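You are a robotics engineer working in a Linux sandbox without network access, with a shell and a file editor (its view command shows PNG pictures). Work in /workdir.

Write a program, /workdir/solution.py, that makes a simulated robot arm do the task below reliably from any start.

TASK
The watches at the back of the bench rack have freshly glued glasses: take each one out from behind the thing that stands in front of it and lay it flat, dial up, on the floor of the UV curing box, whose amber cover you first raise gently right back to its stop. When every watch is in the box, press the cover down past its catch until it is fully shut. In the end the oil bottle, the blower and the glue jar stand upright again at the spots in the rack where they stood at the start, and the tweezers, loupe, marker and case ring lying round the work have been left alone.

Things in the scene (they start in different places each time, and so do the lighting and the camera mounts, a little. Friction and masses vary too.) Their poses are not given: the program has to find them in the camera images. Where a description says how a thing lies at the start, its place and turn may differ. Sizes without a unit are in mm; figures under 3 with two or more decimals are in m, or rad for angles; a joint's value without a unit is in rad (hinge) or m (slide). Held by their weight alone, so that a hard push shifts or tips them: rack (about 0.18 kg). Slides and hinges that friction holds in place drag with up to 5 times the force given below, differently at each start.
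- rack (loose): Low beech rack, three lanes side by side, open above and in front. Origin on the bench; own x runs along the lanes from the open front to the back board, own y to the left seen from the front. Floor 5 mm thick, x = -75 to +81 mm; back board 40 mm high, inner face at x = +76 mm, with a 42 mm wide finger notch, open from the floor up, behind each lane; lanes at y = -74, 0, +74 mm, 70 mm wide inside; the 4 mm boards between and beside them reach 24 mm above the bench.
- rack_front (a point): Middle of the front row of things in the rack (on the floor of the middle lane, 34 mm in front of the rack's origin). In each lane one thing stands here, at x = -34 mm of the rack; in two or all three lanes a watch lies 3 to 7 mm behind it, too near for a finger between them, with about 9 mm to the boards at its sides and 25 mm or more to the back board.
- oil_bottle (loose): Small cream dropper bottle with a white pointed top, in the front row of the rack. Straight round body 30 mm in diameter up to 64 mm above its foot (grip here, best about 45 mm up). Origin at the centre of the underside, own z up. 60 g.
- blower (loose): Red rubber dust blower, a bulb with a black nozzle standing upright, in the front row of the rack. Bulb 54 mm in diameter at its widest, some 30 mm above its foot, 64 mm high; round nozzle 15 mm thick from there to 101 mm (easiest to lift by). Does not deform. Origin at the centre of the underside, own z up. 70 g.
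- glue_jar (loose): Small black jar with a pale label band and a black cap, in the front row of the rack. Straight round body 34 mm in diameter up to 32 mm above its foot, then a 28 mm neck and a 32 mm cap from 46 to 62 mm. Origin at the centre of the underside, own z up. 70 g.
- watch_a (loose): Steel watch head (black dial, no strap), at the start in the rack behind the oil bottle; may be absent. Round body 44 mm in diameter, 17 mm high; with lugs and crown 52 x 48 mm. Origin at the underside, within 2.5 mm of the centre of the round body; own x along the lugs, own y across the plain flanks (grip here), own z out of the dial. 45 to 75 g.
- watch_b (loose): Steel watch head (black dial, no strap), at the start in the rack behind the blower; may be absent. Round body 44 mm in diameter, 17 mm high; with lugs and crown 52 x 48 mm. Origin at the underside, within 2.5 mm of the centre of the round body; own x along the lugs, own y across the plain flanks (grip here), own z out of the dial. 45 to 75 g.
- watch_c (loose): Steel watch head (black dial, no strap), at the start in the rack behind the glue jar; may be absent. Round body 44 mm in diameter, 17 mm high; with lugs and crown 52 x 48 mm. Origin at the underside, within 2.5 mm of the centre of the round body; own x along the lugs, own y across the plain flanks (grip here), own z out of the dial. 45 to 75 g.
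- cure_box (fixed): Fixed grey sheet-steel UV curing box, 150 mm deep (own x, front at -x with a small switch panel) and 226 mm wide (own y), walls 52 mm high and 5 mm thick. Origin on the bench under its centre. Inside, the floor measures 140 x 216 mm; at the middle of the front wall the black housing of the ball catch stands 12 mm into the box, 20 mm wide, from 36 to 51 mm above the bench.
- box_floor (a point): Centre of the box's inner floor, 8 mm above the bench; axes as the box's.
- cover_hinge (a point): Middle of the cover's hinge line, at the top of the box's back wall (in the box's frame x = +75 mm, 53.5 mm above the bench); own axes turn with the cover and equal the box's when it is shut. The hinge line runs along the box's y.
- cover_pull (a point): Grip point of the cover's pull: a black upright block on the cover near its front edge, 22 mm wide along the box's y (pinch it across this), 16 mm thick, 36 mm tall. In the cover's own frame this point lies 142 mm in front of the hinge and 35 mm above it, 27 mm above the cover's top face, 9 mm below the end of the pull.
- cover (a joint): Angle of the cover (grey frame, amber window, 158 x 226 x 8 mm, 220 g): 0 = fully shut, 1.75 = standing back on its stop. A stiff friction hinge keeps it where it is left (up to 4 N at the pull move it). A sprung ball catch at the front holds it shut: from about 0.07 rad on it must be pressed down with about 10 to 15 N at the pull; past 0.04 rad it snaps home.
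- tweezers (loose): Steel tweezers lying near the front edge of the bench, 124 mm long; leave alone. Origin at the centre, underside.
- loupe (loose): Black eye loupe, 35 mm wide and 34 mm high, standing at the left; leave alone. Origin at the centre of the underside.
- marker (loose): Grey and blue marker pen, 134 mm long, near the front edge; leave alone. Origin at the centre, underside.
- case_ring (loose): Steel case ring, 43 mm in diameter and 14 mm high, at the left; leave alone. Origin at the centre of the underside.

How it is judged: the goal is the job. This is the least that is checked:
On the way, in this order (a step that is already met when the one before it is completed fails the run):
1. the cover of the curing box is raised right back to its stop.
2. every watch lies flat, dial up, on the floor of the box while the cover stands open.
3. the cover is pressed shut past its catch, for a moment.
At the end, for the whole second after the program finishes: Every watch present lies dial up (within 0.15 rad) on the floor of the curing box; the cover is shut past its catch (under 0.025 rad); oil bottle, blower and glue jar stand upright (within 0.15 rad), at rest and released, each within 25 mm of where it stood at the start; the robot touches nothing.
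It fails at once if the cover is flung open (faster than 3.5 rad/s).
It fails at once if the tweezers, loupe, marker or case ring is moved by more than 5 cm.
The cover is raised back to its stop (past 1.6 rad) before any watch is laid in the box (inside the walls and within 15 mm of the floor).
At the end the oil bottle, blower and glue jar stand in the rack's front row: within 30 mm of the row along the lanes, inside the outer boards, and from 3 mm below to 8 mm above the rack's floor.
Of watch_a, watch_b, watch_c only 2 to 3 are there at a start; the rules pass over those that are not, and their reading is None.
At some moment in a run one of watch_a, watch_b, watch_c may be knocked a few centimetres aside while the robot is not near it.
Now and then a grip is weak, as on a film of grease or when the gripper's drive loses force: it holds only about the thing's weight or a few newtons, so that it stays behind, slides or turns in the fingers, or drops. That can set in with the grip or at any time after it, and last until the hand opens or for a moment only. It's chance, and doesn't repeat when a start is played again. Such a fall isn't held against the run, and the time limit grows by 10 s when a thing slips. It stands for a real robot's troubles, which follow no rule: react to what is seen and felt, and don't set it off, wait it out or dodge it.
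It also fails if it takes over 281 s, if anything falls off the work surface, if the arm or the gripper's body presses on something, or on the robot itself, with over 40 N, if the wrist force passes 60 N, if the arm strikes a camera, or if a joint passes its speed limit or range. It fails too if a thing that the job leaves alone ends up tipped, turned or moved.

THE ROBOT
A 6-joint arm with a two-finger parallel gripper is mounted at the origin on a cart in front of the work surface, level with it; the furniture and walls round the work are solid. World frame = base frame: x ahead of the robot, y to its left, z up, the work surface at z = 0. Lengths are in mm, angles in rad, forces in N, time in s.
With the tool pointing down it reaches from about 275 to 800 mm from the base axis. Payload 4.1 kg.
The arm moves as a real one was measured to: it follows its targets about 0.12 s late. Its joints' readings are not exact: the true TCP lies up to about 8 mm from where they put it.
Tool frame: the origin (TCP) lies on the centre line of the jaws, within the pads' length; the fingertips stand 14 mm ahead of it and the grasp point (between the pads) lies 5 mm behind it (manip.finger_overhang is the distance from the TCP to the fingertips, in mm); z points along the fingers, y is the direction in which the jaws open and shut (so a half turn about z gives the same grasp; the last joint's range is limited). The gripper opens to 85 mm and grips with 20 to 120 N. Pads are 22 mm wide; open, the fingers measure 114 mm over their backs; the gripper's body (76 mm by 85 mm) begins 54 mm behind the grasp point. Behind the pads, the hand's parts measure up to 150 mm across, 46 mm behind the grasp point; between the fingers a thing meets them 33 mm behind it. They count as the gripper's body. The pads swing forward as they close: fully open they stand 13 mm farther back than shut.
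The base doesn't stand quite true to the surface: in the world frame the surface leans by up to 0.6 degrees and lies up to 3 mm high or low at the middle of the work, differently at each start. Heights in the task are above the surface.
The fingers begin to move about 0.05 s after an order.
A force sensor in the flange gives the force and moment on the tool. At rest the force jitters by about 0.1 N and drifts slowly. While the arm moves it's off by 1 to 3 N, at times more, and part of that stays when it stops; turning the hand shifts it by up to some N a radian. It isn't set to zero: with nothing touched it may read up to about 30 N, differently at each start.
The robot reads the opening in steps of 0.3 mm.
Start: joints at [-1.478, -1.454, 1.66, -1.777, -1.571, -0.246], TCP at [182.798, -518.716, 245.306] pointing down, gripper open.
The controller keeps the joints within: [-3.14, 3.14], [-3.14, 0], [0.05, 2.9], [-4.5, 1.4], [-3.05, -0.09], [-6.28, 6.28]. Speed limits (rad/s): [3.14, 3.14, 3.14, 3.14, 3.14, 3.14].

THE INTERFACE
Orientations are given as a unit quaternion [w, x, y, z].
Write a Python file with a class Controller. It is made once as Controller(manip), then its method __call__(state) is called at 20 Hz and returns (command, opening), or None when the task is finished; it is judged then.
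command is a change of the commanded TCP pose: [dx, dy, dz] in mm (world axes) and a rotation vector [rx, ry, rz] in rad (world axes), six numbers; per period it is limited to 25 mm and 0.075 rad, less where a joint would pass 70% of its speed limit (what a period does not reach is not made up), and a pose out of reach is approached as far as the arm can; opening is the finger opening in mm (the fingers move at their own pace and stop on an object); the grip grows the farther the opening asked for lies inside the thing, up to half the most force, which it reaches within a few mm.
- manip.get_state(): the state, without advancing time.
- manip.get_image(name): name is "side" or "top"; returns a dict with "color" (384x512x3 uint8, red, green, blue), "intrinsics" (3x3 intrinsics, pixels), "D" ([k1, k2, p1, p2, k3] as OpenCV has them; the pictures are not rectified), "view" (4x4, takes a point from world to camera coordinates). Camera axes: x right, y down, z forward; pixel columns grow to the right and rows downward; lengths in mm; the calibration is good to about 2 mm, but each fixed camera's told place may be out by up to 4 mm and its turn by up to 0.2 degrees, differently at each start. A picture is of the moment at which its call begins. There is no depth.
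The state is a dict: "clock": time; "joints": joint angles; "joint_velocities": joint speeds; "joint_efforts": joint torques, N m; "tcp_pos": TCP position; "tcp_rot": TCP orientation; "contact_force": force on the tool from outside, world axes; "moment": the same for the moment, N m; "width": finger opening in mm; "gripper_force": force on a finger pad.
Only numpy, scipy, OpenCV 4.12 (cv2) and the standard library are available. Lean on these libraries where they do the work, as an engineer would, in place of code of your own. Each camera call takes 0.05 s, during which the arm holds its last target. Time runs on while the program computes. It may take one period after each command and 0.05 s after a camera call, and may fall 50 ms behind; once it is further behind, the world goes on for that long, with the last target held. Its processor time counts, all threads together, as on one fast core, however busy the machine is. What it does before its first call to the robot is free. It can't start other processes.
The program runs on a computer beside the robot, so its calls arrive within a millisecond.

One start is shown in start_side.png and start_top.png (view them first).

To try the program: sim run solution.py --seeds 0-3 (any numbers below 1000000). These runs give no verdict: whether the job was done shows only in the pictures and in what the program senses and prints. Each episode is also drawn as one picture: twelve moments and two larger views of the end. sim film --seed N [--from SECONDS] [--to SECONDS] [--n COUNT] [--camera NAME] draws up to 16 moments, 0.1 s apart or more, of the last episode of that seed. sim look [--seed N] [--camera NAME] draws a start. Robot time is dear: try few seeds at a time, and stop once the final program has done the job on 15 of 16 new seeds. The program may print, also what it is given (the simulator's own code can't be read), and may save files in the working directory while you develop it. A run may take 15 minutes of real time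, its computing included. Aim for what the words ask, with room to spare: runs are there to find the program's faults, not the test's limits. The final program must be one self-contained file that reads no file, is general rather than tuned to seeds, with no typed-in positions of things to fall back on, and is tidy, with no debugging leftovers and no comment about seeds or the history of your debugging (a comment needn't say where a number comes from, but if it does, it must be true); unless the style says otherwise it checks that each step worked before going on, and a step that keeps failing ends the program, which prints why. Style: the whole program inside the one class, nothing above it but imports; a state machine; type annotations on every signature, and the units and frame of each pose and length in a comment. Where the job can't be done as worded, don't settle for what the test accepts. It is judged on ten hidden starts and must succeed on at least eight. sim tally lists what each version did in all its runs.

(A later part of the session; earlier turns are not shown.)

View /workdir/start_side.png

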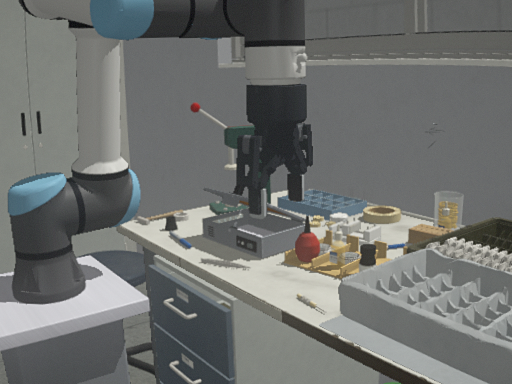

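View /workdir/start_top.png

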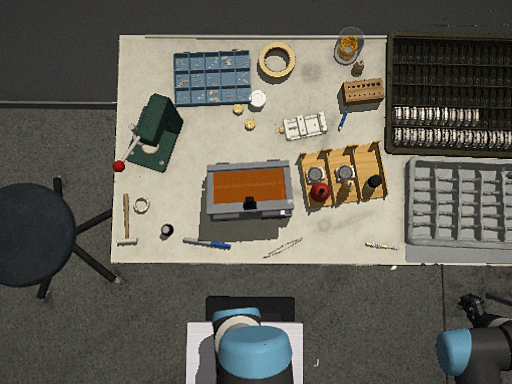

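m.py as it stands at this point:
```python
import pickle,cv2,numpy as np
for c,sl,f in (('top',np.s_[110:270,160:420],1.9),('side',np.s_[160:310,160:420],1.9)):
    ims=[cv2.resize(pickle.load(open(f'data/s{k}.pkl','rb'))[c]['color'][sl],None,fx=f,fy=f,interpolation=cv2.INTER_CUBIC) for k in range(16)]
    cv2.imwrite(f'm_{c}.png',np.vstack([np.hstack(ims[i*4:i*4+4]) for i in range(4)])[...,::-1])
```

```bash
cd /workdir; cat > solution.py <<'E'
import itertools
from collections import Counter
from typing import Any, Callable, Generator, Optional, Sequence

import cv2
import numpy as np
from scipy.optimize import least_squares
from scipy.spatial.transform import Rotation


class Controller:
    """Raises the cover, moves the watches from the rack into the box and shuts the cover.

    A state machine: each state is a generator that yields once per control period and returns
    the name of the next state. Every action leads back to "inspect", which looks at the bench,
    sees what the action achieved and chooses the next one.

    Lengths are in mm, angles in rad, forces in N, times in s. The frames are
      robot: the world frame as the arm's readings give it;
      scene: x, y as the top camera gives them, z above the bench;
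      rack, box, cover: the things' own frames; tool: the gripper's frame.
    A planar pose is (x, y, yaw) in the scene frame. A heading is the direction in which the jaws
    open, as an angle from the x axis.
    """

    Step = Generator[None, None, Any]  # yields once per control period
    # Edges to look for: camera, segments (n, 2, 3) in mm in the scene frame running clockwise
    # round their face in the picture, RGB weights that are high on the face, samples per edge.
    Outline = tuple[str, np.ndarray, np.ndarray, int]

    PERIOD = 0.05  # s
    MAX_TRIES = 4  # per step and thing
    FAST, CARRY, SLIDE, TOUCH = 330.0, 170.0, 60.0, 6.0  # mm/s, mean speeds of the TCP
    TURN = 0.7  # rad/s, mean speed of the hand's turning
    CONTACT = 4.5  # N that count as a touch
    TRAVEL_Z = 150.0  # mm, scene: fingertips above everything but the cover
    LOOK_RADIUS = 300.0  # mm from the base axis: the arm hides none of the work
    FRONT_X = 400.0  # mm, scene: the hand may cross sideways here, in front of the open cover
    SHOW_TILT = 0.6  # rad: shows the fingers to the top camera
    # The part of the bench that is searched: x min, x max, y min, y max in mm, scene.
    AREA = (340, 720, -430, 260)

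    LANES = (-74.0, 0.0, 74.0)  # mm, rack y
    ROW_X, RACK_FLOOR, BOX_FLOOR = -34.0, 5.0, 8.0  # mm: rack x; scene z; scene z
    HINGE = np.array([75.0, 0.0, 53.5])  # mm, box
    PULL = np.array([-142.0, 0.0, 35.0])  # mm, cover
    PULL_WIDTH, COVER_STOP = 22.0, 1.75  # mm; rad
    WATCH_WIDTH, WATCH_OPENING = 44.0, 63.0  # mm
    # Front things, mm in their own frames. width, top: the part that is gripped; seen_z: height
    # of the feature that the camera finds; shape: (radius, height) of cylinders that enclose it.
    THINGS = {
        "oil bottle": dict(width=30.0, top=64.0, seen_z=78.0, shape=((15, 64), (9, 97))),
        "blower": dict(width=15.0, top=101.0, seen_z=32.0, shape=((27, 55), (8, 104))),
        "glue jar": dict(width=32.0, top=62.0, seen_z=41.0, shape=((17, 62),)),
    }
    OVERLAP = 18.0  # mm by which the pads reach down a front thing
    DARK = np.array([-1.0, -1.0, -1.0]) / 3
    AMBER = np.array([0.7, 0.0, -0.7])

    def __init__(self, manip: Any) -> None:
        self.manip = manip
        self.state: dict = manip.get_state()
        self.pos = np.array(self.state["tcp_pos"], float)  # commanded TCP, mm, robot
        self.rot = self._read_rotation()  # commanded orientation, robot
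        self.opening = 85.0  # mm, commanded
        self.min_width = 0.0  # mm: a narrower reading means that the grip is lost
        self.cameras: dict[str, dict] = {}
        self.white = np.ones(3, np.float32)  # the bench's colour
        self.first_view = np.zeros(0)  # rectified picture of AREA at the start
        self.room = np.zeros(0)  # over AREA: mm to the nearest thing lying on the bench
        self.side_shift = np.zeros(2)  # px, error of the side camera against the top one
        self.touches: list[np.ndarray] = []  # points of the bench's surface, mm, robot
        self.offsets: list[np.ndarray] = []  # (scene y, robot minus scene x and y), mm
        self.box = np.zeros(3)  # planar pose
        self.rack = np.zeros(3)  # planar pose
        self.cover = 0.0  # rad
        self.cover_goal: Optional[str] = None  # the stop that the hand last felt: "open", "shut"
        self.things: dict[str, np.ndarray] = {}  # x, y in mm, scene
        self.homes: dict[str, np.ndarray] = {}  # x, y in mm, rack
        self.watch_count = 0
        self.watches: list[np.ndarray] = []  # planar poses; the yaw is the flanks' heading
        self.subject: Any = None  # what the next action works on
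        self.tries: Counter = Counter()
        self.machine = self._run()

    def __call__(self, state: dict) -> Optional[tuple[np.ndarray, float]]:
        self.state = state
        pos, rot = self.pos.copy(), self.rot
        self.slack = (np.zeros(3), Rotation.identity())
        try:
            next(self.machine)
        except StopIteration:
            return None
        shift = self.pos - pos - self.slack[0]
        turn = self.rot * (self.slack[1] * rot).inv()
        return np.r_[shift, turn.as_rotvec()], self.opening

    # ------------------------------------------------------------------ states

    def _run(self) -> Step:
        states = {
            "survey": self._survey, "register": self._register, "inspect": self._inspect,
            "raise cover": self._raise_cover, "park": self._park, "transfer": self._transfer,
            "restore": self._restore, "shut cover": self._shut_cover,
        }
        name = "survey"
        while name in states:
            name = yield from states[name]()
        self._say(name)

    def _say(self, text: str) -> None:
        print(f"{self.state['clock']:6.1f} s  {text}")

    def _attempt(self, state: str, what: str, problem: str) -> str:
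        """The state to go to, or the end of the program if this step keeps failing."""
        self.tries[state, what] += 1
        count = self.tries[state, what]
        if count > self.MAX_TRIES:
            return f"stopped: {problem} after {self.MAX_TRIES} tries"
        self._say(f"{state}: {what}" + (f" (try {count})" if count > 1 else ""))
        return state

    def _survey(self) -> Step:
        """Finds everything on the bench."""
        self.opening = 0.0
        yield from self._move([self._look_point(-60.0, 230.0)], self._hand(np.pi / 2))
        self._photograph("top", "side")
        self._map_bench()
        if not (self._find_box() and self._find_rack() and self._find_front_row()):
            return self._attempt("survey", "bench", "box, rack or front row not found")
        self.watches = [w for w in self._find_watches(3) if self._in_rack(w)]
        self.watch_count = len(self.watches)
        if self.watch_count < 2:
            return self._attempt("survey", "bench", "fewer than two watches found")
        self._say(f"{self.watch_count} watches, cover at {self.cover:.2f} rad")
        return "register"

    def _register(self) -> Step:
        """Ties the robot frame to the scene: touches the bench, shows the hand to the camera."""
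        spot = self._touch_spot()
        yield from self._move([np.r_[spot, 150.0], np.r_[spot, 26.0 + self._tip(0.0)]])
        height = yield from self._touch_down(22.0 + 16.0)
        if height is None:
            yield from self._move([np.r_[spot, 150.0]])
            return self._attempt("register", "bench", "the bench was not felt")
        self.touches = [np.r_[spot, height - self._tip(0.0)]]
        self.offsets = []
        yield from self._move([np.r_[spot, 150.0]], settle=False)
        above_pull = self._cover_points(self.PULL, self.cover)[2] + 65.0
        for pose, z in ((self.rack, 150.0), (self.box, above_pull)):
            point = np.array([max(410.0, pose[0] - 130.0), pose[1], z])  # mm, robot
            path = [np.r_[self.pos[:2], z], point]
            yield from self._move(path, self._hand(np.pi / 2, self.SHOW_TILT))
            self._photograph("top")
            offset = self._find_hand_offset()
            if offset is None:
                yield from self._withdraw()
                return self._attempt("register", "hand", "the hand was not found by the camera")
            self.offsets.append(np.r_[point[1], offset])
        self.offsets.sort(key=lambda row: row[0])
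        return self._attempt("raise cover", "cover", "the cover is not open")

    def _inspect(self) -> Step:
        """Looks at the result of the last action and chooses the next."""
        yield from self._withdraw()
        self._photograph("top", "side")
        if self.cover_goal == "check open" or self.cover_goal == "check shut":
            pass
        return self._decide()

    def _decide(self) -> str:
        return ""
E
python3 - <<'E'
s=open('/workdir/solution.py').read()
s=s[:s.index('    def _inspect(self)')]
s=s.replace('''        self.cover_goal: Optional[str] = None  # the stop that the hand last felt: "open", "shut"
''','''        self.cover_moved = False  # since it was last measured
        self.cover_felt: Optional[str] = None  # the stop that the hand last felt: "open", "shut"
''')
s=s.replace('''        pos, rot = self.pos.copy(), self.rot
        self.slack = (np.zeros(3), Rotation.identity())
        try:
            next(self.machine)
        except StopIteration:
            return None
        shift = self.pos - pos - self.slack[0]
        turn = self.rot * (self.slack[1] * rot).inv()
        return np.r_[shift, turn.as_rotvec()], self.opening
''','''        try:
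            next(self.machine)
        except StopIteration:
            return None
        pos, rot = self.sent
        self.sent = (self.pos.copy(), self.rot)
        return np.r_[self.pos - pos, (self.rot * rot.inv()).as_rotvec()], self.opening
''')
s=s.replace('''        self.opening = 85.0''','''        self.sent = (self.pos.copy(), self.rot)  # the pose that the arm was last told
        self.opening = 85.0''')
s=s.replace("26.0 + self._tip(0.0)","13.0 + self._tip(0.0)").replace("self._touch_down(22.0 + 16.0)","self._touch_down(28.0)")
s+='''    def _inspect(self) -> Step:
        """Looks at the result of the last action and chooses the next."""
        yield from self._withdraw()
        self._photograph("top")
        if self.cover_moved:
            self._photograph("side")
            self.cover, self.cover_moved = self._find_cover_angle(), False
            self._say(f"cover seen at {self.cover:.3f} rad")
        self.rack = self._fit(self.rack, self._rack_outlines, (4.0, 2.0, 1.5))[0]
        for name in self.THINGS:
            point, score = self._find_thing(name, self.things[name], 45)
            if score < 0.4:
                return self._attempt("inspect", name, f"the {name} is not seen standing")
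            self.things[name] = point
        if self.cover_felt != "shut" and self.cover > 1.2:
            self.watches = self._find_watches(self.watch_count)
            if len(self.watches) < self.watch_count:
                return self._attempt("inspect", "watches", "a watch is not seen lying dial up")
        return self._choose_action()

    def _choose_action(self) -> str:
        waiting = [w for w in self.watches if not self._in_box(w)]
        away = [name for name in self.THINGS
                if np.linalg.norm(self.things[name] - self._home(name)) > 10.0]
        if waiting and not (self.cover_felt == "open" and self.cover > 1.68):
            return self._attempt("raise cover", "cover", "the cover is not at its stop")
        if waiting:
            watch = max(waiting, key=lambda w: self._plan_grasp(w)[1])
            room = self._plan_grasp(watch)[1]
            gains = {name: self._plan_grasp(watch, name)[1] - room
                     for name in self.THINGS if name not in away}
            blocker = max(gains, key=gains.get, default=None)
            if room > 3.0 or blocker is None or gains[blocker] < 2.0:
                self.subject = watch
                number = self.watch_count - len(waiting) + 1
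                return self._attempt("transfer", f"watch {number}", "a watch is not in the box")
            if not away or self.tries["transfer", f"watch {self.watch_count - len(waiting) + 1}"]:
                self.subject = blocker
                return self._attempt("park", blocker, f"the {blocker} is still in the way")
        if away:
            self.subject = away[0]
            return self._attempt("restore", away[0], f"the {away[0]} is not back in its place")
        if not (self.cover_felt == "shut" and self.cover < 0.03):
            return self._attempt("shut cover", "cover", "the cover is not shut")
        return "done: the watches are in the shut box and the front row is back in place"

    def _raise_cover(self) -> Step:
        yield from self._swing_cover(opening=True)
        return "inspect"

    def _shut_cover(self) -> Step:
        yield from self._swing_cover(opening=False)
        return "inspect"

    def _park(self) -> Step:
        """Draws a front thing out of its lane, just off the floor, and stands it on the bench."""
        path = self._parking_path(self.subject)
        if path is None:
            return f"stopped: no room on the bench for the {self.subject}"
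        yield from self._move_thing(self.subject, path, self.RACK_FLOOR + 6.0)
        return "inspect"

    def _restore(self) -> Step:
        """Puts a front thing back. It is carried so high that it clears the edge of the rack's
        floor for as long as the pads have any hold of it."""
        name = self.subject
        path = [self._home(name)]
        x = self._to_local(self.rack, self.things[name])[0]
        if x < -75.0:
            path.insert(0, self._to_scene(self.rack, [x, self.homes[name][1]]))
        yield from self._move_thing(name, path, self.RACK_FLOOR + self.OVERLAP + 3.0)
        return "inspect"

    def _transfer(self) -> Step:
        """Takes a watch by its flanks and lays it on the floor of the box."""
        watch = self.subject
        heading = self._plan_grasp(watch)[0]
        floor = self._floor(watch)
        slot = self._choose_slot(watch)
        path, carry_z = self._plan_carry(watch, heading, slot)

        wide = self.WATCH_OPENING
        yield from self._approach(watch, floor + 22.0, heading, wide)
        height = yield from self._touch_down(30.0)
        expected = self._tcp(watch, floor, wide)[2]
        if height is None or height > expected + 6.0:
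            self._say("the fingers did not reach the floor beside the watch")
            return "inspect"
        self.touches.append(np.r_[self.pos[:2], height - self._tip(wide) - floor])
        grip_z = height + 2.5 + self._tip(self.WATCH_WIDTH) - self._tip(wide)  # mm, robot
        yield from self._move([np.r_[self.pos[:2], grip_z]])
        if not (yield from self._grip(self.WATCH_WIDTH, 15.0)):
            return "inspect"

        width = self.state["width"]
        points = [self._tcp(point, carry_z, width) for point in (watch, *path)]
        points.append(self._tcp(slot, self.BOX_FLOOR + 16.0, width))
        held = yield from self._move(points[:1], speed=self.CARRY / 2, settle=False)
        if held:
            held = yield from self._move(points[1:-1], self._hand(self.box[2]), self.CARRY)
        if held and (yield from self._move(points[-1:], speed=self.CARRY / 2)):
            yield from self._touch_down(22.0)
        yield from self._release(width + 10.0)
        return "inspect"

    # ------------------------------------------------------------------ actions

    def _move_thing(self, name: str, path: list[np.ndarray], carry_z: float) -> Step:
        """Takes a front thing along path (x, y in mm, scene) with its foot at scene z carry_z."""
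        width, top = self.THINGS[name]["width"], self.THINGS[name]["top"]
        start, grip = self.things[name], top - self.OVERLAP  # fingertips above its foot, mm
        wide = width + 24.0
        tip_z = self._floor(start) + grip + self._tip(width) - self._tip(wide)
        yield from self._approach(start, tip_z + self.OVERLAP + 4.0, self.rack[2], wide)
        if (yield from self._touch_down(self.OVERLAP + 4.0, 25.0)) is not None:
            self._say(f"the fingers landed on the {name}")
            return
        if not (yield from self._grip(width, 4.0)):
            return
        points = [self._tcp(point, carry_z + grip, width) for point in (start, *path)]
        held = yield from self._move(points[:1], speed=self.SLIDE / 2)
        if held and (yield from self._move(points[1:], speed=self.SLIDE)):
            yield from self._touch_down(carry_z - self._floor(path[-1]) + 4.0)
        self.things[name] = self.pos[:2] - self._offset(self.pos[1])
        yield from self._release(wide)

    def _swing_cover(self, opening: bool) -> Step:
        """Pinches the pull from above and swings the cover until its stop is felt. The pull
        pivots between the pads, and the hand gives way to forces off the hinge's circle."""
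        pull = self._cover_points(self.PULL, self.cover)
        wide = self.PULL_WIDTH + 26.0
        self.cover_moved, self.cover_felt = True, None
        yield from self._approach(pull, pull[2] + 18.0, self.box[2] + np.pi / 2, wide)
        depth = 28.0 + self._tip(wide) - self._tip(self.PULL_WIDTH)
        if (yield from self._touch_down(depth, 14.0)) is not None:
            self._say("the fingers landed on the cover")
            return
        yield from self._wait(0.3)
        zero = yield from self._tare()
        ahead = np.array([np.cos(self.box[2]), np.sin(self.box[2]), 0.0])  # box x, robot
        up = np.array([0.0, 0.0, 1.0])
        across = np.cross(up, ahead)
        if not (yield from self._pinch_pull(zero, across)):
            yield from self._release(wide)
            return

        sense, goal = (1.0, self.COVER_STOP) if opening else (-1.0, 0.0)
        slow_zone, press = (0.06, 9.0) if opening else (0.10, 21.0)  # rad; N above the drag
        radius, lead = np.hypot(self.PULL[0], self.PULL[2]), np.arctan2(self.PULL[2], -self.PULL[0])
        angle, speed, drags = self.cover, 0.0, []  # rad; mm/s; N
        while self._holding() and sense * (goal - angle) > -0.2:
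            outward = -np.cos(angle + lead) * ahead + np.sin(angle + lead) * up
            onward = sense * (np.sin(angle + lead) * ahead + np.cos(angle + lead) * up)
            force = self.state["contact_force"] - zero
            resistance, left = -force @ onward, sense * (goal - angle)
            if left > slow_zone:
                drags.append(resistance)
            limit = min(42.0, press + (np.median(drags[-20:]) if len(drags) > 10 else 21.0))
            if resistance > (limit if left < slow_zone else 42.0):
                if left < slow_zone:
                    self.cover_felt = "open" if opening else "shut"
                self.pos = self.pos - 0.8 * onward
                break
            speed = min(speed + 4.0, 50.0, 4.0 + 2.5 * radius * max(left - slow_zone, 0.0))
            give = 0.007 * ((force @ outward) * outward + (force @ across) * across)
            self.pos = self.pos + speed * self.PERIOD * onward + give
            angle += sense * speed * self.PERIOD / radius
            yield
        yield from self._wait(0.2)
        yield from self._release(wide)

    def _pinch_pull(self, zero: np.ndarray, across: np.ndarray) -> Step:
        """Shuts the jaws on the pull, which cannot shift sideways, so the hand does instead."""
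        yield from self._jaws(self.PULL_WIDTH + 14.0)
        shut = self.PULL_WIDTH - 7.0
        for _ in range(120):
            push = (self.state["contact_force"] - zero) @ across
            self.pos = self.pos + 0.012 * push * across
            if abs(push) < 6.0:
                if self.opening <= shut:
                    break
                self.opening = max(shut, self.opening - 0.7)
            yield
        yield from self._wait(0.15)
        return self._check_grip(self.PULL_WIDTH, 4.0)

    def _grip(self, width: float, excess: float) -> Step:
        """Grips a loose thing that is width to width + excess mm across; says if it worked."""
        wide = self.opening
        yield from self._jaws(width - 9.0)
        yield from self._wait(0.3)
        if self._check_grip(width, excess):
            return True
        yield from self._release(wide)
        return False

    def _check_grip(self, width: float, excess: float) -> bool:
        if width - 4.0 < self.state["width"] < width + excess:
            self.min_width = width - 5.0
            return True
        self._say(f"bad grip: {self.state['width']:.1f} mm instead of {width:.0f} mm")
        return False

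    def _holding(self) -> bool:
        """False once something that was gripped has left the fingers."""
        return self.state["width"] >= self.min_width - 1e-6 or self.min_width == 0.0

    def _release(self, opening: float) -> Step:
        if not self._holding():
            self._say("the grip was lost")
        self.min_width = 0.0
        yield from self._jaws(opening)
        yield from self._wait(0.2)

    # ------------------------------------------------------------------ motion

    def _wait(self, seconds: float) -> Step:
        for _ in range(round(seconds / self.PERIOD)):
            yield

    def _jaws(self, opening: float) -> Step:
        """Takes the jaws gently to an opening in mm."""
        while abs(self.opening - opening) > 1e-6:
            self.opening += float(np.clip(opening - self.opening, -3.0, 3.0))
            yield

    def _tare(self) -> Step:
        """The force sensor's present reading in N, averaged over a few periods."""
        readings = []
        for _ in range(3):
            readings.append(self.state["contact_force"])
            yield
        return np.mean(readings, axis=0)

    def _move(self, points: Sequence[np.ndarray], rot: Optional[Rotation] = None,
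              speed: float = FAST, settle: bool = True) -> Step:
        """Moves the TCP through points (mm, robot), rounding the corners a little and turning to
        rot on the longest leg. Stops and returns False if a gripped thing is lost."""
        start, start_rot = self.pos, self.rot
        legs = np.diff(np.vstack([start, *points]), axis=0)
        lengths = np.linalg.norm(legs, axis=1)
        turn = np.zeros(3) if rot is None else (rot * start_rot.inv()).as_rotvec()
        turning = lengths.argmax()
        times = np.where(lengths > 0.1, np.maximum(lengths / speed, np.sqrt(lengths / 250.0)), 0.0)
        times[turning] = np.hypot(times[turning], np.linalg.norm(turn) / self.TURN)
        times = np.maximum(times, 1e-3)
        begins = np.r_[0.0, np.cumsum(times[:-1] - 0.25 * np.minimum(times[:-1], times[1:]))]
        for step in range(1, int(np.ceil((begins + times).max() / self.PERIOD)) + 1):
            phase = np.clip((step * self.PERIOD - begins) / times, 0.0, 1.0)
            share = phase * phase * (3.0 - 2.0 * phase)
            self.pos = start + share @ legs
            self.rot = Rotation.from_rotvec(share[turning] * turn) * start_rot
            yield
            if not self._holding():
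                return False
        if settle:
            yield from self._wait(0.3)
        return self._holding()

    def _touch_down(self, depth: float, speed: float = TOUCH) -> Step:
        """Goes down by up to depth mm. On a touch it eases off at once and returns the TCP's
        height there (mm, robot); otherwise None."""
        zero = yield from self._tare()
        lowest = self.pos[2] - depth
        for _ in range(int(depth / (speed * self.PERIOD)) + 4):
            self.pos = np.r_[self.pos[:2], max(lowest, self.pos[2] - speed * self.PERIOD)]
            yield
            force = self.state["contact_force"] - zero
            if force[2] > self.CONTACT:
                height = self.state["tcp_pos"][2] + 0.2
                self.pos = np.r_[self.pos[:2], height + 0.3]
                yield from self._wait(0.15)
                return height
            zero = zero + 0.05 * force
        return None

    def _approach(self, point: np.ndarray, tip_z: float, heading: float, opening: float) -> Step:
        """Brings the fingertips from the front and from above to point (x, y) and tip_z (scene)."""
        self.opening = opening
        high = max(self.TRAVEL_Z, tip_z + 25.0)
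        if self.pos[0] > self.FRONT_X:
            high = max(high, self.pos[2] - self._tip(opening))
        front = np.array([min(point[0], self.FRONT_X), point[1]])
        path = [self._tcp(front, high, opening), self._tcp(point, high, opening)]
        yield from self._move(path, self._hand(heading), settle=False)
        yield from self._move([self._tcp(point, tip_z, opening)])

    def _withdraw(self) -> Step:
        """Goes up and back towards the base, out of the cameras' way."""
        z = max(self.TRAVEL_Z + 20.0, self.pos[2] + (45.0 if self.pos[0] > self.FRONT_X else 0.0))
        y = max(self.pos[1], -60.0) if self.cover_moved else self.pos[1]
        path = [np.r_[self.pos[:2], z], self._look_point(self.pos[1], z), self._look_point(y, z)]
        yield from self._move(path)
        # The arm does not make up for what a period failed to reach, so count from where it is.
        self.pos, self.rot = np.array(self.state["tcp_pos"], float), self._read_rotation()
        yield from self._wait(0.0)

    def _look_point(self, y: float, z: float) -> np.ndarray:
        return np.array([np.sqrt(max(self.LOOK_RADIUS ** 2 - y * y, 275.0 ** 2)), y, z])

    def _read_rotation(self) -> Rotation:
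        return Rotation.from_quat(self.state["tcp_rot"], scalar_first=True)

    @staticmethod
    def _hand(heading: float, tilt: float = 0.0) -> Rotation:
        """The hand pointing down, or tilted to point ahead, with its jaws along heading."""
        heading = (heading + 1.1) % np.pi - 1.1
        return Rotation.from_euler("xzy", [np.pi, heading - np.pi / 2, -tilt])

    def _tip(self, opening: float) -> float:
        """How far the fingertips stand ahead of the TCP, mm: the pads swing on 57 mm links."""
        return self.manip.finger_overhang - 57.0 + np.sqrt(57.0 ** 2 - (opening / 2 - 6.0) ** 2)

    # ------------------------------------------------------------------ frames

    @staticmethod
    def _to_scene(pose: np.ndarray, points: Any) -> np.ndarray:
        """Points (..., 2 or 3) in mm from the frame with this planar pose to the scene frame."""
        out = np.array(points, float)
        cos, sin = np.cos(pose[2]), np.sin(pose[2])
        out[..., :2] = out[..., :2] @ np.array([[cos, sin], [-sin, cos]]) + pose[:2]
        return out

    @staticmethod
    def _to_local(pose: np.ndarray, points: np.ndarray) -> np.ndarray:
        """The x, y in mm of scene points in the frame with this planar pose."""
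        cos, sin = np.cos(pose[2]), np.sin(pose[2])
        return (points[..., :2] - pose[:2]) @ np.array([[cos, -sin], [sin, cos]])

    def _cover_points(self, points: Any, angle: float,
                      box: Optional[np.ndarray] = None) -> np.ndarray:
        """Points in mm from the cover's frame to the scene frame."""
        cos, sin = np.cos(angle), np.sin(angle)
        turned = np.asarray(points, float) @ np.array([[cos, 0, -sin], [0, 1, 0], [sin, 0, cos]])
        return self._to_scene(self.box if box is None else box, turned + self.HINGE)

    def _offset(self, y: float) -> np.ndarray:
        """Robot minus scene x, y in mm at this y."""
        rows = np.array(self.offsets)
        return np.array([np.interp(y, rows[:, 0], rows[:, axis]) for axis in (1, 2)])

    def _bench_z(self, point: np.ndarray) -> float:
        """The bench's height in mm (robot) at x, y: a nearly level plane through the touches."""
        touches = np.array(self.touches)
        rows = np.c_[np.ones(len(touches)), touches[:, :2] - point[:2]]
        rows = np.vstack([rows, [[0.0, 70.0, 0.0], [0.0, 0.0, 70.0]]])
        return np.linalg.lstsq(rows, np.r_[touches[:, 2], 0.0, 0.0], rcond=None)[0][0]

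    def _tcp(self, point: np.ndarray, tip_z: float, opening: float) -> np.ndarray:
        """The TCP (mm, robot) that puts the fingertips at point (x, y) and tip_z (mm, scene)."""
        xy = point[:2] + self._offset(point[1])
        return np.r_[xy, self._bench_z(xy) + tip_z + self._tip(opening)]

    def _in_rack(self, point: np.ndarray) -> bool:
        x, y = self._to_local(self.rack, point)
        return -75.0 < x < 81.0 and abs(y) < 113.0

    def _in_box(self, watch: np.ndarray) -> bool:
        x, y = self._to_local(self.box, watch)
        return abs(x) < 54.0 and abs(y) < 92.0

    def _floor(self, point: np.ndarray) -> float:
        """Scene z in mm of what a thing at this x, y stands on."""
        if self._in_box(point):
            return self.BOX_FLOOR
        return self.RACK_FLOOR if self._in_rack(point) else 0.0

    def _home(self, name: str) -> np.ndarray:
        return self._to_scene(self.rack, self.homes[name])

    # ------------------------------------------------------------------ planning

    def _obstacles(self, watch: np.ndarray, without: Optional[str] = None) -> np.ndarray:
        """Tops (mm, scene) of columns that outline everything but this watch and that thing."""
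        def line(a: Sequence[float], b: Sequence[float]) -> np.ndarray:
            return np.linspace(a, b, int(np.linalg.norm(np.subtract(a, b)) / 8.0) + 2)

        rack = [line((-75, y + side, 24), (81, y + side, 24))
                for y in (-111, -37, 37, 111) for side in (-2, 2)]
        rack += [line((x, a, 40), (x, b, 40)) for x in (76, 81)
                 for a, b in ((-113, -95), (-53, -21), (21, 53), (95, 113))]
        box = [line(a, b) for x, y in ((70, 108), (75, 113))
               for a, b in self._loop([(x, y, 52), (x, -y, 52), (-x, -y, 52), (-x, y, 52)])]
        box.append(line((-58, -10, 51), (-58, 10, 51)))
        cover = [line((x, -113, 0), (x, 113, 0)) for x in (0, -50, -100, -158)]
        cover += [line((0, y, 4), (-158, y, 4)) for y in (-113, 113)]
        cover.append(line((-158, -30, -22), (-158, 30, -22)))
        parts = [self._to_scene(self.rack, np.vstack(rack)),
                 self._to_scene(self.box, np.vstack(box)),
                 self._cover_points(np.vstack(cover), self.cover)]
        cylinders = [(w, 26.0, 17.0) for w in self.watches if w is not watch]
        cylinders += [(self.things[name], *size) for name, thing in self.THINGS.items()
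                      if name != without for size in thing["shape"]]
        turns = np.linspace(0.0, 2 * np.pi, 16, endpoint=False)
        for point, radius, height in cylinders:
            rim = np.vstack([radius * np.c_[np.cos(turns), np.sin(turns)], [0.0, 0.0]]) + point[:2]
            parts.append(np.c_[rim, np.full(len(rim), self._floor(point) + height)])
        return np.vstack(parts)

    def _clearance(self, obstacles: np.ndarray, pose: np.ndarray, tip_z: float, opening: float,
                   hang: Optional[float] = None) -> float:
        """Gap in mm (negative: overlap) between the obstacles and the hand, which points down at
        a planar pose (x, y, heading) with a watch hanging hang mm below its tips, or none."""
        half = opening / 2
        # Blocks, mm: middle and half size along the jaws, half width, underside above the tips.
        blocks = [(half + 7.0, 7.5, 12.0, 0.0), (0.0, half + 24.0, 18.0, 38.0),
                  (0.0, max(half + 33.0, 63.0), 20.0, 46.0), (0.0, 43.0, 43.0, 65.0)]
        if hang is not None:
            blocks.append((0.0, 24.0, 28.0, -hang))
        middle, length, width, under = np.array(blocks).T[:, :, None]
        along, across = np.abs(self._to_local(pose, obstacles)).T
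        gaps = np.stack([np.abs(along - middle) - length, across - width,
                         tip_z + under - obstacles[:, 2]])
        outside = np.linalg.norm(np.maximum(gaps, 0.0), axis=0)
        return float((outside + np.minimum(gaps.max(axis=0), 0.0)).min())

    def _plan_grasp(self, watch: np.ndarray, without: Optional[str] = None) -> tuple[float, float]:
        """The best heading for gripping a watch, and the hand's clearance there in mm."""
        obstacles = self._obstacles(watch, without)
        obstacles = obstacles[np.linalg.norm(obstacles[:, :2] - watch[:2], axis=1) < 110.0]
        if len(obstacles) == 0:
            return watch[2], 100.0
        turns = np.linspace(-1.5, 1.5, 31)
        room = np.array([self._clearance(obstacles, watch + [0.0, 0.0, turn], self._floor(watch),
                                         self.WATCH_OPENING) for turn in turns])
        best = np.argmax(np.minimum(room, 7.0) - 8.0 * np.abs(turns))
        return watch[2] + turns[best], room[best]

    def _choose_slot(self, watch: np.ndarray) -> np.ndarray:
        """A free place in the box (x, y in mm, scene). The row is filled towards the rack, so
        that no watch is carried over another."""
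        obstacles = self._obstacles(watch)
        waiting = sum(not self._in_box(w) for w in self.watches)
        side = np.sign(self._to_local(self.box, self.rack)[1])
        wish = np.array([3.0, side * 66.0 * (2 - waiting)])  # mm, box

        def merit(place: np.ndarray) -> float:
            pose = np.r_[self._to_scene(self.box, place), self.box[2]]
            room = self._clearance(obstacles, pose, self.BOX_FLOOR + 2.5, 54.0, 2.5)
            return min(room, 7.0) - 0.05 * np.linalg.norm(place - wish)

        places = itertools.product((-9.0, -3.0, 3.0, 9.0), np.arange(-72.0, 73.0, 6.0))
        return self._to_scene(self.box, max(map(np.array, places), key=merit))

    def _plan_carry(self, watch: np.ndarray, heading: float,
                    slot: np.ndarray) -> tuple[list[np.ndarray], float]:
        """A way to the slot (x, y in mm, scene) and the lowest fingertip height that clears it."""
        obstacles = self._obstacles(watch)
        corner = self._to_scene(self.box, [self._to_local(self.box, slot)[0],
                                           self._to_local(self.box, watch)[1]])

        def merit(plan: tuple[list[np.ndarray], float]) -> float:
            path, z = plan
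            way = [watch[:2], *path]
            points = np.vstack([np.linspace(a, b, 12) for a, b in zip(way, way[1:])])
            room = min(self._clearance(obstacles, np.r_[point, yaw], z, 48.0, 10.0)
                       for point in points for yaw in (heading, self.box[2]))
            return min(room, 10.0) - 0.03 * z - 0.3 * len(path)

        return max(itertools.product(([slot], [corner, slot]), (73.0, 90.0, 130.0)), key=merit)

    def _room_at(self, points: np.ndarray) -> np.ndarray:
        """Distance in mm from scene points (n, 2) to the nearest thing lying on the bench."""
        cells = np.rint([self.AREA[1], self.AREA[3]] - points).astype(int)
        return self.room[tuple(np.clip(cells, 0, np.array(self.room.shape) - 1).T)]

    def _touch_spot(self) -> np.ndarray:
        """Bare bench in front of the rack and clear of the box (x, y in mm, scene)."""
        local = np.mgrid[-160:-124:5, -100:101:5].reshape(2, -1).T
        points = self._to_scene(self.rack, local)
        to_box = np.abs(self._to_local(self.box, points)[:, 1]) - 113.0
        merit = np.minimum(np.minimum(self._room_at(points), to_box - 70.0), 35.0)
        return points[np.argmax(merit - 0.02 * np.linalg.norm(local, axis=1))]

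    def _parking_path(self, name: str) -> Optional[list[np.ndarray]]:
        """The way (x, y in mm, scene) straight out of a thing's lane to a free spot on the bench."""
        lane = self.homes[name][1]
        others = [w[:2] for w in self.watches] + [p for n, p in self.things.items() if n != name]
        best, best_merit, best_room = None, -np.inf, 0.0
        for x, y in itertools.product(range(-106, -150, -4), range(-48, 49, 6)):
            way = self._to_scene(self.rack, [(-106.0, lane), (x, lane + y)])
            room = min(self._room_at(way[1:])[0] - 17.0,
                       np.linalg.norm(np.array(others) - way[1], axis=1).min() - 55.0,
                       abs(self._to_local(self.box, way[1])[1]) - 113.0 - 45.0)
            merit = min(room, 10.0) - 0.05 * (abs(y) - x)
            if merit > best_merit:
                best, best_merit, best_room = list(way), merit, room
        return best if best_room > 0.0 else None

    # ------------------------------------------------------------------ cameras

    def _photograph(self, *names: str) -> None:
        """Takes two pictures with each camera and keeps their mean."""
        for name in names:
            camera = dict(self.manip.get_image(name))
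            second = self.manip.get_image(name)["color"]
            camera["color"] = (camera["color"].astype(np.float32) + second) / 2
            self.cameras[name] = camera
            self._differentiate(name, camera["color"])

    def _differentiate(self, name: str, picture: np.ndarray) -> None:
        smooth = cv2.GaussianBlur(picture, (0, 0), 0.6)
        self.cameras[name]["slopes"] = [cv2.Sobel(smooth, -1, *order, ksize=1) / 2
                                        for order in ((1, 0), (0, 1))]

    def _project(self, name: str, points: np.ndarray) -> np.ndarray:
        """Pixels (..., 2) of scene points (..., 3) in mm."""
        camera = self.cameras[name]
        seen = points.reshape(-1, 3) @ camera["view"][:3, :3].T + camera["view"][:3, 3]
        pixels = cv2.projectPoints(seen, np.zeros(3), np.zeros(3), camera["intrinsics"],
                                   camera["D"])[0].reshape(*points.shape[:-1], 2)
        return pixels + self.side_shift if name == "side" else pixels

    def _unproject(self, pixels: np.ndarray, z: float) -> np.ndarray:
        """Scene x, y in mm of the top camera's pixels (n, 2) on the plane at height z."""
        camera = self.cameras["top"]
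        rays = cv2.undistortPoints(pixels.reshape(-1, 1, 2).astype(float), camera["intrinsics"],
                                   camera["D"]).reshape(-1, 2)
        place = np.linalg.inv(camera["view"])
        rays = np.c_[rays, np.ones(len(rays))] @ place[:3, :3].T
        return place[:2, 3] + rays[:, :2] * (z - place[2, 3]) / rays[:, 2:]

    def _rectify(self, area: Sequence[float], z: float) -> np.ndarray:
        """The top picture on the plane at scene z, in units of the bench's colour, at 1 mm per
        cell: row 0 is the area's largest x, column 0 its largest y."""
        camera = self.cameras["top"]
        plane = camera["view"][:3] @ np.array(
            [[0.0, -1.0, area[1]], [-1.0, 0.0, area[3]], [0.0, 0.0, z], [0.0, 0.0, 1.0]])
        size = (round(area[3] - area[2]) + 1, round(area[1] - area[0]) + 1)
        maps = cv2.initUndistortRectifyMap(camera["intrinsics"], camera["D"], np.linalg.inv(plane),
                                           np.eye(3), size, cv2.CV_32FC1)
        return cv2.remap(camera["color"], *maps, cv2.INTER_CUBIC) / self.white

    @staticmethod
    def _largest_blob(mask: np.ndarray) -> np.ndarray:
        """Pixels (n, 2) of the largest connected part of a mask."""
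        count, labels, stats, _ = cv2.connectedComponentsWithStats(mask.astype(np.uint8))
        if count < 2:
            return np.zeros((0, 2))
        return np.argwhere(labels == 1 + stats[1:, cv2.CC_STAT_AREA].argmax())[:, ::-1]

    @staticmethod
    def _ring_mean(picture: np.ndarray, inner: float, outer: float) -> np.ndarray:
        """The mean over a ring (radii in mm) round each cell of a rectified picture."""
        reach = int(outer) + 1
        radius = np.hypot(*np.mgrid[-reach:reach + 1, -reach:reach + 1])
        kernel = np.clip(np.minimum(radius - inner, outer - radius) + 0.5, 0.0, 1.0)
        return cv2.filter2D(picture, -1, (kernel / kernel.sum()).astype(np.float32))

    # ------------------------------------------------------------------ fitting outlines

    @staticmethod
    def _loop(corners: Any) -> np.ndarray:
        corners = np.array(corners, float)
        return np.stack([corners, np.roll(corners, -1, axis=0)], axis=1)

    def _sample(self, outline: Outline) -> tuple[np.ndarray, np.ndarray]:
        """Pixels along an outline's edges, and the unit normals that point into its face."""
        name, segments, _, count = outline
        ends = self._project(name, segments)
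        span = ends[:, 1] - ends[:, 0]
        pixels = ends[:, :1] + span[:, None] * np.linspace(0.12, 0.88, count)[:, None]
        normals = span[:, ::-1] * [-1.0, 1.0] / np.linalg.norm(span, axis=1, keepdims=True)
        return pixels.reshape(-1, 2), np.repeat(normals, count, axis=0)

    def _contrast(self, outline: Outline, pixels: np.ndarray, normals: np.ndarray) -> np.ndarray:
        """How much the picture changes towards the face's colour, at pixels (n, m, 2)."""
        spots = pixels.astype(np.float32)
        slopes = [cv2.remap(slope, spots[..., 0], spots[..., 1], cv2.INTER_CUBIC) @ outline[2]
                  for slope in self.cameras[outline[0]]["slopes"]]
        return slopes[0] * normals[:, :1] + slopes[1] * normals[:, 1:]

    def _match(self, outlines: list[Outline], shifts: np.ndarray) -> np.ndarray:
        """How well the outlines lie on edges, from -1 to 1, for each of shifts (m, 2) in px."""
        rows = []
        for outline in outlines:
            pixels, normals = self._sample(outline)
            rows.append(self._contrast(outline, pixels[:, None] + shifts, normals))
        return np.clip(np.vstack(rows) / 25.0, -1.0, 1.0).mean(axis=0)

    def _fit(self, guess: np.ndarray, model: Callable[[np.ndarray], list[Outline]],
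             reaches: Sequence[float]) -> tuple[np.ndarray, float]:
        """Refines a model's parameters against edges within each of reaches (px) in turn.
        Also returns the share of its outline that lies on an edge."""
        share = 0.0
        for reach in reaches:
            steps = np.arange(-reach, reach + 0.01, 0.125)
            found = []
            for outline in model(guess):
                pixels, normals = self._sample(outline)
                contrast = self._contrast(
                    outline, pixels[:, None] + normals[:, None] * steps[:, None], normals)
                peak = contrast.argmax(axis=1)
                weight = np.clip(contrast.max(axis=1) / 20.0, 0.0, 1.0)
                weight *= (peak > 0) & (peak < len(steps) - 1)
                found.append((pixels + normals * steps[peak, None], normals, weight))
            edges, normals, weights = (np.concatenate(part) for part in zip(*found))

            def misfit(values: np.ndarray) -> np.ndarray:
                pixels = np.vstack([self._sample(outline)[0] for outline in model(values)])
                return ((pixels - edges) * normals).sum(axis=1) * weights

            result = least_squares(misfit, guess, loss="soft_l1", f_scale=0.4, x_scale="jac",
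                                   ftol=1e-4, max_nfev=15)
            guess, share = result.x, np.mean((weights > 0.4) & (np.abs(result.fun) < 0.8))
        return guess, share

    def _window_outline(self, name: str, box: np.ndarray, angle: float) -> Outline:
        corners = self._cover_points(
            [(-29, 94.5, 7), (-29, -94.5, 7), (-128, -94.5, 7), (-128, 94.5, 7)], angle, box)
        clockwise = cv2.contourArea(self._project(name, corners).astype(np.float32), True) > 0
        return name, self._loop(corners if clockwise else corners[::-1]), self.AMBER, 16

    def _pull_outline(self, box: np.ndarray, angle: float) -> Outline:
        """The pull's silhouette from the robot's right."""
        corners = [(-149, 10, 18), (-149, 10, 44), (-135, -10, 44), (-135, -10, 18)]
        return "side", self._loop(self._cover_points(corners, angle, box))[:3], self.DARK, 10

    def _body_outline(self, box: np.ndarray) -> Outline:
        """The box's silhouette from the robot's right, and its switch panel."""
        corners = [(75, -113, 52), (75, -113, 0), (-75, -113, 0), (-75, 113, 0), (-75, 113, 52),
                   (0, 113, 52)]
        panel = [(-76, -98, 12.5), (-76, -26, 12.5), (-76, -26, 38.5), (-76, -98, 38.5)]
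        edges = np.vstack([self._loop(corners)[:-1], self._loop(panel)])
        return "side", self._to_scene(box, edges), self.DARK, 8

    def _rack_outlines(self, pose: np.ndarray) -> list[Outline]:
        """The rack's silhouette from above: a side shows its foot or the top of its board."""
        eye = self._to_local(pose, np.linalg.inv(self.cameras["top"]["view"])[:3, 3])
        left, right = (0.0 if eye[1] * side > 113.0 else 24.0 for side in (1, -1))
        edges = [((-75, 113, left), (76, 113, left)), ((76, -113, right), (-75, -113, right))]
        for y in self.LANES:
            edges += [((-75, y - 35, 0), (-75, y + 35, 0)), ((81, y + 18, 5), (81, y - 18, 5))]
        return [("top", self._to_scene(pose, edges), self.AMBER, 10)]

    # ------------------------------------------------------------------ finding things

    def _map_bench(self) -> None:
        """Measures the bench's colour and maps the thin things that lie on it."""
        self.white = np.ones(3, np.float32)
        view = self._rectify(self.AREA, 0.0)
        self.white = np.median(view[-90:-10].reshape(-1, 3), axis=0)
        self.first_view = self._rectify(self.AREA, 20.0)
        grey = (view / self.white).mean(axis=2)
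        closed = cv2.morphologyEx(cv2.GaussianBlur(grey, (0, 0), 1.0), cv2.MORPH_CLOSE,
                                  cv2.getStructuringElement(cv2.MORPH_ELLIPSE, (21, 21)))
        thin = cv2.GaussianBlur(closed - grey, (0, 0), 2.0) > 0.075
        _, labels, stats, _ = cv2.connectedComponentsWithStats(thin.astype(np.uint8))
        taken = thin & (stats[labels, cv2.CC_STAT_AREA] > 25)
        taken[-3:] = True
        self.room = cv2.distanceTransform((~taken).astype(np.uint8), cv2.DIST_L2, 5)

    def _find_box(self) -> bool:
        """Finds the amber window from above, then fits box and cover to both pictures."""
        red, green, blue = cv2.split(self.cameras["top"]["color"])
        amber = (red - blue > 40) & (green < 0.66 * red) & (green - blue > 0.12 * red)
        blob = self._largest_blob(
            cv2.morphologyEx(amber.astype(np.uint8), cv2.MORPH_OPEN, np.ones((5, 5))))
        if len(blob) < 600:
            return False
        quad = cv2.approxPolyN(cv2.convexHull(blob.astype(np.int32)), 4).reshape(4, 2)
        spokes = quad - quad.mean(axis=0)
        quad = quad[np.argsort(np.arctan2(spokes[:, 1], spokes[:, 0]))]

        def corner_misfit(box: np.ndarray, angle: float) -> np.ndarray:
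            corners = self._window_outline("top", box, angle)[1][:, 0]
            return (self._project("top", corners) - quad).ravel()

        self.side_shift = np.zeros(2)
        shifts = np.mgrid[-6:6.1, -6:6.1].reshape(2, -1).T
        box = np.r_[self._unproject(quad.mean(axis=0), 90.0)[0], 0.0]
        guesses = []
        for angle in np.arange(0.0, 1.0, 0.015):
            rough = least_squares(corner_misfit, box, args=(angle,), method="lm", max_nfev=12)
            box = rough.x
            match = self._match([self._body_outline(box), self._pull_outline(box, angle)], shifts)
            guesses.append((match.max() - 0.004 * rough.cost,
                            np.r_[box, angle, shifts[match.argmax()]]))

        def model(values: np.ndarray) -> list[tuple]:
            box, angle, self.side_shift = values[:3], values[3], values[4:].copy()
            back = self._cover_points([[(0, 113, 8), (0, -113, 8)]], angle, box)
            return [self._window_outline("top", box, angle), ("top", back, self.DARK, 16),
                    self._body_outline(box), self._pull_outline(box, angle)]

        values, share = self._fit(max(guesses, key=lambda g: g[0])[1], model, (2.5, 2.0, 1.5))
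        self.box, self.cover, self.side_shift = values[:3], values[3], values[4:]
        return share > 0.5

    def _find_cover_angle(self) -> float:
        """The cover's angle, with the box where it was found."""
        def model(values: np.ndarray) -> list[tuple]:
            angle = values[0]
            side = (self._pull_outline(self.box, angle) if angle < 0.9
                    else self._window_outline("side", self.box, angle))
            return [self._window_outline("top", self.box, angle), side]

        angles = np.arange(-0.04, 1.85, 0.005)
        match = [self._match(model([angle]), np.zeros((1, 2)))[0] for angle in angles]
        return float(angles[np.argmax(match)])

    def _find_rack(self) -> bool:
        red, green, blue = cv2.split(cv2.GaussianBlur(self.cameras["top"]["color"], (0, 0), 0.7))
        beech = (red - blue > 0.3 * red) & (green > 0.62 * red) & (red > 0.55 * self.white[0])
        blob = self._largest_blob(
            cv2.morphologyEx(beech.astype(np.uint8), cv2.MORPH_CLOSE, np.ones((3, 3))))
        if len(blob) < 1200:
            return False
        centre, _, degrees = cv2.minAreaRect(self._unproject(blob, 10.0).astype(np.float32))
        pose = np.r_[centre, (np.radians(degrees) + np.pi / 4) % (np.pi / 2) - np.pi / 4]
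        pose[:2] = self._to_scene(pose, [-5.0, 0.0])
        self.rack, share = self._fit(pose, self._rack_outlines, (4.0, 2.0, 1.5))
        return share > 0.5

    def _find_front_row(self) -> bool:
        """Finds which thing stands in which lane, and exactly where."""
        spots = self._to_scene(self.rack, [(self.ROW_X, y) for y in self.LANES])
        found = [[self._find_thing(name, spot, 10) for spot in spots] for name in self.THINGS]
        row = max(([finds[lane] for finds, lane in zip(found, order)]
                   for order in itertools.permutations(range(3))),
                  key=lambda finds: sum(score for _, score in finds))
        for name, (point, _) in zip(self.THINGS, row):
            self.things[name], self.homes[name] = point, self._to_local(self.rack, point)
        return min(score for _, score in row) > 0.4

    def _find_thing(self, name: str, near: np.ndarray, reach: int) -> tuple[np.ndarray, float]:
        """A front thing's x, y (mm, scene) within reach mm of near, and a score up to 1."""
        margin, ring = 36, self._ring_mean
        half = reach + margin
        area = (near[0] - half, near[0] + half, near[1] - half, near[1] + half)
        red, green, blue = cv2.split(
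            self._rectify(area, self._floor(near) + self.THINGS[name]["seen_z"]))
        if name == "blower":  # the red bulb
            look = np.clip(4.0 * (red - green - 1.5 * np.abs(green - blue)) / (red + 0.05), 0, 1)
            score = ring(look, 16, 26) - ring(look, 28, 33)
        elif name == "glue jar":  # the black cap and shoulder
            look = np.clip((0.55 - red) / 0.2, 0, 1) * np.clip(1.5 - 8.0 * (red - blue), 0, 1)
            score = ring(look, -1, 16) - ring(look, 19, 23)
        else:  # the white top within the yellow shoulder
            look = (np.clip((blue / (red + 0.05) - 0.5) / 0.35, 0, 1)
                    * np.clip((blue - 0.35) / 0.3, 0, 1))
            score = ring(look, 3, 8) - ring(look, 10, 14)
        _, best, _, cell = cv2.minMaxLoc(score[margin:-margin, margin:-margin])
        return near + reach - np.array(cell[::-1]), best

    def _find_watches(self, count: int) -> list[np.ndarray]:
        """Planar poses of up to count watches: a grey dial inside an unbroken dark bezel line."""
        view, ring = self._rectify(self.AREA, 20.0), self._ring_mean
        red, green, blue = cv2.split(view)
        steel = np.clip(1.5 - 8.0 * np.abs(red - blue), 0, 1)
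        score = np.minimum(ring(green, 9, 15), ring(green, 23, 27)) - ring(green, 17, 20)
        score *= ring(steel, -1, 20) ** 2
        changed = ring(np.abs(view - self.first_view).mean(axis=2), -1, 20) > 0.12
        turns = np.linspace(0.0, 2 * np.pi, 72, endpoint=False)
        found = []
        for _ in range(16):
            _, peak, _, cell = cv2.minMaxLoc(score)
            cv2.circle(score, cell, 30, 0.0, -1)
            point = np.array([self.AREA[1] - cell[1], self.AREA[3] - cell[0]], float)
            if peak < 0.05 or not (self._in_rack(point) or changed[cell[::-1]]):
                continue
            polar = cv2.warpPolar(view, (32, len(turns)), cell, 32.0, cv2.INTER_LINEAR)
            shade = polar[..., 1]
            dial = shade[:, 9:15].mean(axis=1)
            bezel = np.minimum(dial, shade[:, 22:28].max(axis=1)) - shade[:, 16:22].min(axis=1)
            roundness = np.percentile(bezel, 30)
            if roundness < 0.06 or dial.mean() > 0.85 or dial.std() > 0.1:
                continue
            if self._in_rack(point):
                lugs = np.clip(polar[:, 23:28, 2] - 0.55, 0.0, None).mean(axis=1)
            else:
                lugs = np.abs(shade[:, 24:30] - np.median(shade[:, 30:])).mean(axis=1)
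            found.append((roundness, np.r_[point, -np.angle(lugs @ np.exp(2j * turns)) / 2]))
        return [pose for _, pose in sorted(found, key=lambda item: -item[0])[:count]]

    def _find_hand_offset(self) -> Optional[np.ndarray]:
        """Robot minus scene x, y in mm, from the silhouette of the tilted, shut hand."""
        # Edges of one half as seen at SHOW_TILT: y, z in mm in the tool's mid plane.
        half = np.array([[(13.5, 15), (13.5, -10)], [(32, -13), (58, -44)], [(60, -52), (57, -85)],
                         [(56, -93), (46, -93)], [(0, 30), (6, 29)]], float)
        edges = np.vstack([half, half[:, ::-1] * [-1.0, 1.0]])
        tcp = np.array(self.state["tcp_pos"], float)
        edges = np.insert(edges, 0, 0.0, axis=2) @ self._read_rotation().as_matrix().T + tcp
        edges[..., 2] -= self._bench_z(tcp)
        # On a logarithmic scale the black hand has sharper edges than its shadow.
        self._differentiate("top", 60.0 * np.log(self.cameras["top"]["color"] + 15.0))

        def model(offset: np.ndarray) -> list[tuple]:
            return [("top", edges - np.r_[offset, 0.0], self.DARK, 8)]

        grid = np.mgrid[-18:18.1:2, -18:18.1:2].reshape(2, -1).T
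        match = [self._match(model(offset), np.zeros((1, 2)))[0] for offset in grid]
        offset, share = self._fit(grid[np.argmax(match)], model, (2.0, 1.5))
        return offset if share > 0.5 else None
'''
s=s.replace('''        self.pos, self.rot = np.array(self.state["tcp_pos"], float), self._read_rotation()
        yield from self._wait(0.0)
''','''        self.pos, self.rot = np.array(self.state["tcp_pos"], float), self._read_rotation()
        self.sent = (self.pos.copy(), self.rot)
''')
s=s.replace("return self.state[\"width\"] >= self.min_width - 1e-6 or self.min_width == 0.0","return self.min_width == 0.0 or self.state[\"width\"] > self.min_width")
open('/workdir/solution.py','w').write(s)
E
cat > off.py <<'E'
import pickle,numpy as np,time,cv2,glob
from solution import Controller
np.set_printoptions(precision=2,suppress=True,linewidth=220)
class M:
    finger_overhang=14.
    def __init__(s,d): s.d=d;s.n=0
    def get_state(s): return s.d['st']
    def get_image(s,n):
        s.n+=1
        return s.d['top2'] if n=='top' and s.n%2==0 and 'top2' in s.d else s.d[n]
if __name__=='__main__':
  T=[]
  for k in range(16):
    d=pickle.load(open(f'data/s{k}.pkl','rb'));c=Controller(M(d));t=time.time()
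    c._photograph('top','side');c._map_bench();ok=(c._find_box(),c._find_rack(),c._find_front_row());c.watches=c._find_watches(5);t1=time.time()
    print(k,all(ok),c.box,round(c.cover,3),round(c._find_cover_angle(),3),c.side_shift,c.rack,*c.homes.values(),'W',*[np.r_[c._to_local(c.rack,w),w[2]-c.rack[2]].round(1) for w in c.watches],round(t1-t,2))
    c.cover=1.75;c.cover_felt='open';t=time.time();a=c._choose_action();t1=time.time();w=min(c.watches,key=lambda w:np.linalg.norm(w[:2]-c.things[c.subject]))
    pp=[c._parking_path(n) for n in c.THINGS];c.things[c.subject]=c._parking_path(c.subject)[1];t2=time.time()
    h,r=c._plan_grasp(w);sl=c._choose_slot(w);pa,z=c._plan_carry(w,h,sl)
    print('   ',[None if p is None else c._to_local(c.rack,p[1]).round() for p in pp],round(h-c.rack[2],2),round(r,1),c._to_local(c.box,sl),len(pa),z,c._touch_spot(),round(t1-t,2),round(time.time()-t2,2))
    o=(np.clip(c._rectify(c.AREA,0)*200,0,255)).astype(np.uint8);o[c.room==0]=(255,0,255)
    for p in [p[1] for p in pp if p is not None]+[c._touch_spot()]: cv2.circle(o,(np.array([720,260])-p)[::-1].astype(int),17,(0,160,0),2)
    T.append(o[160:,50:])
  cv2.imwrite('z.png',np.vstack([np.hstack(T[i:i+3]) for i in(0,3,6,9,12)])[...,::-1])
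  log,ims=pickle.load(open('ex/e0.pkl','rb'))
  for n in('t1','t2'):
    c=Controller(M(dict(ims[n][0],st=ims[n][1])));c.touches=[np.array([430,100,1.5])];c._photograph('top');print(c._find_hand_offset())
E
python3 off.py
```

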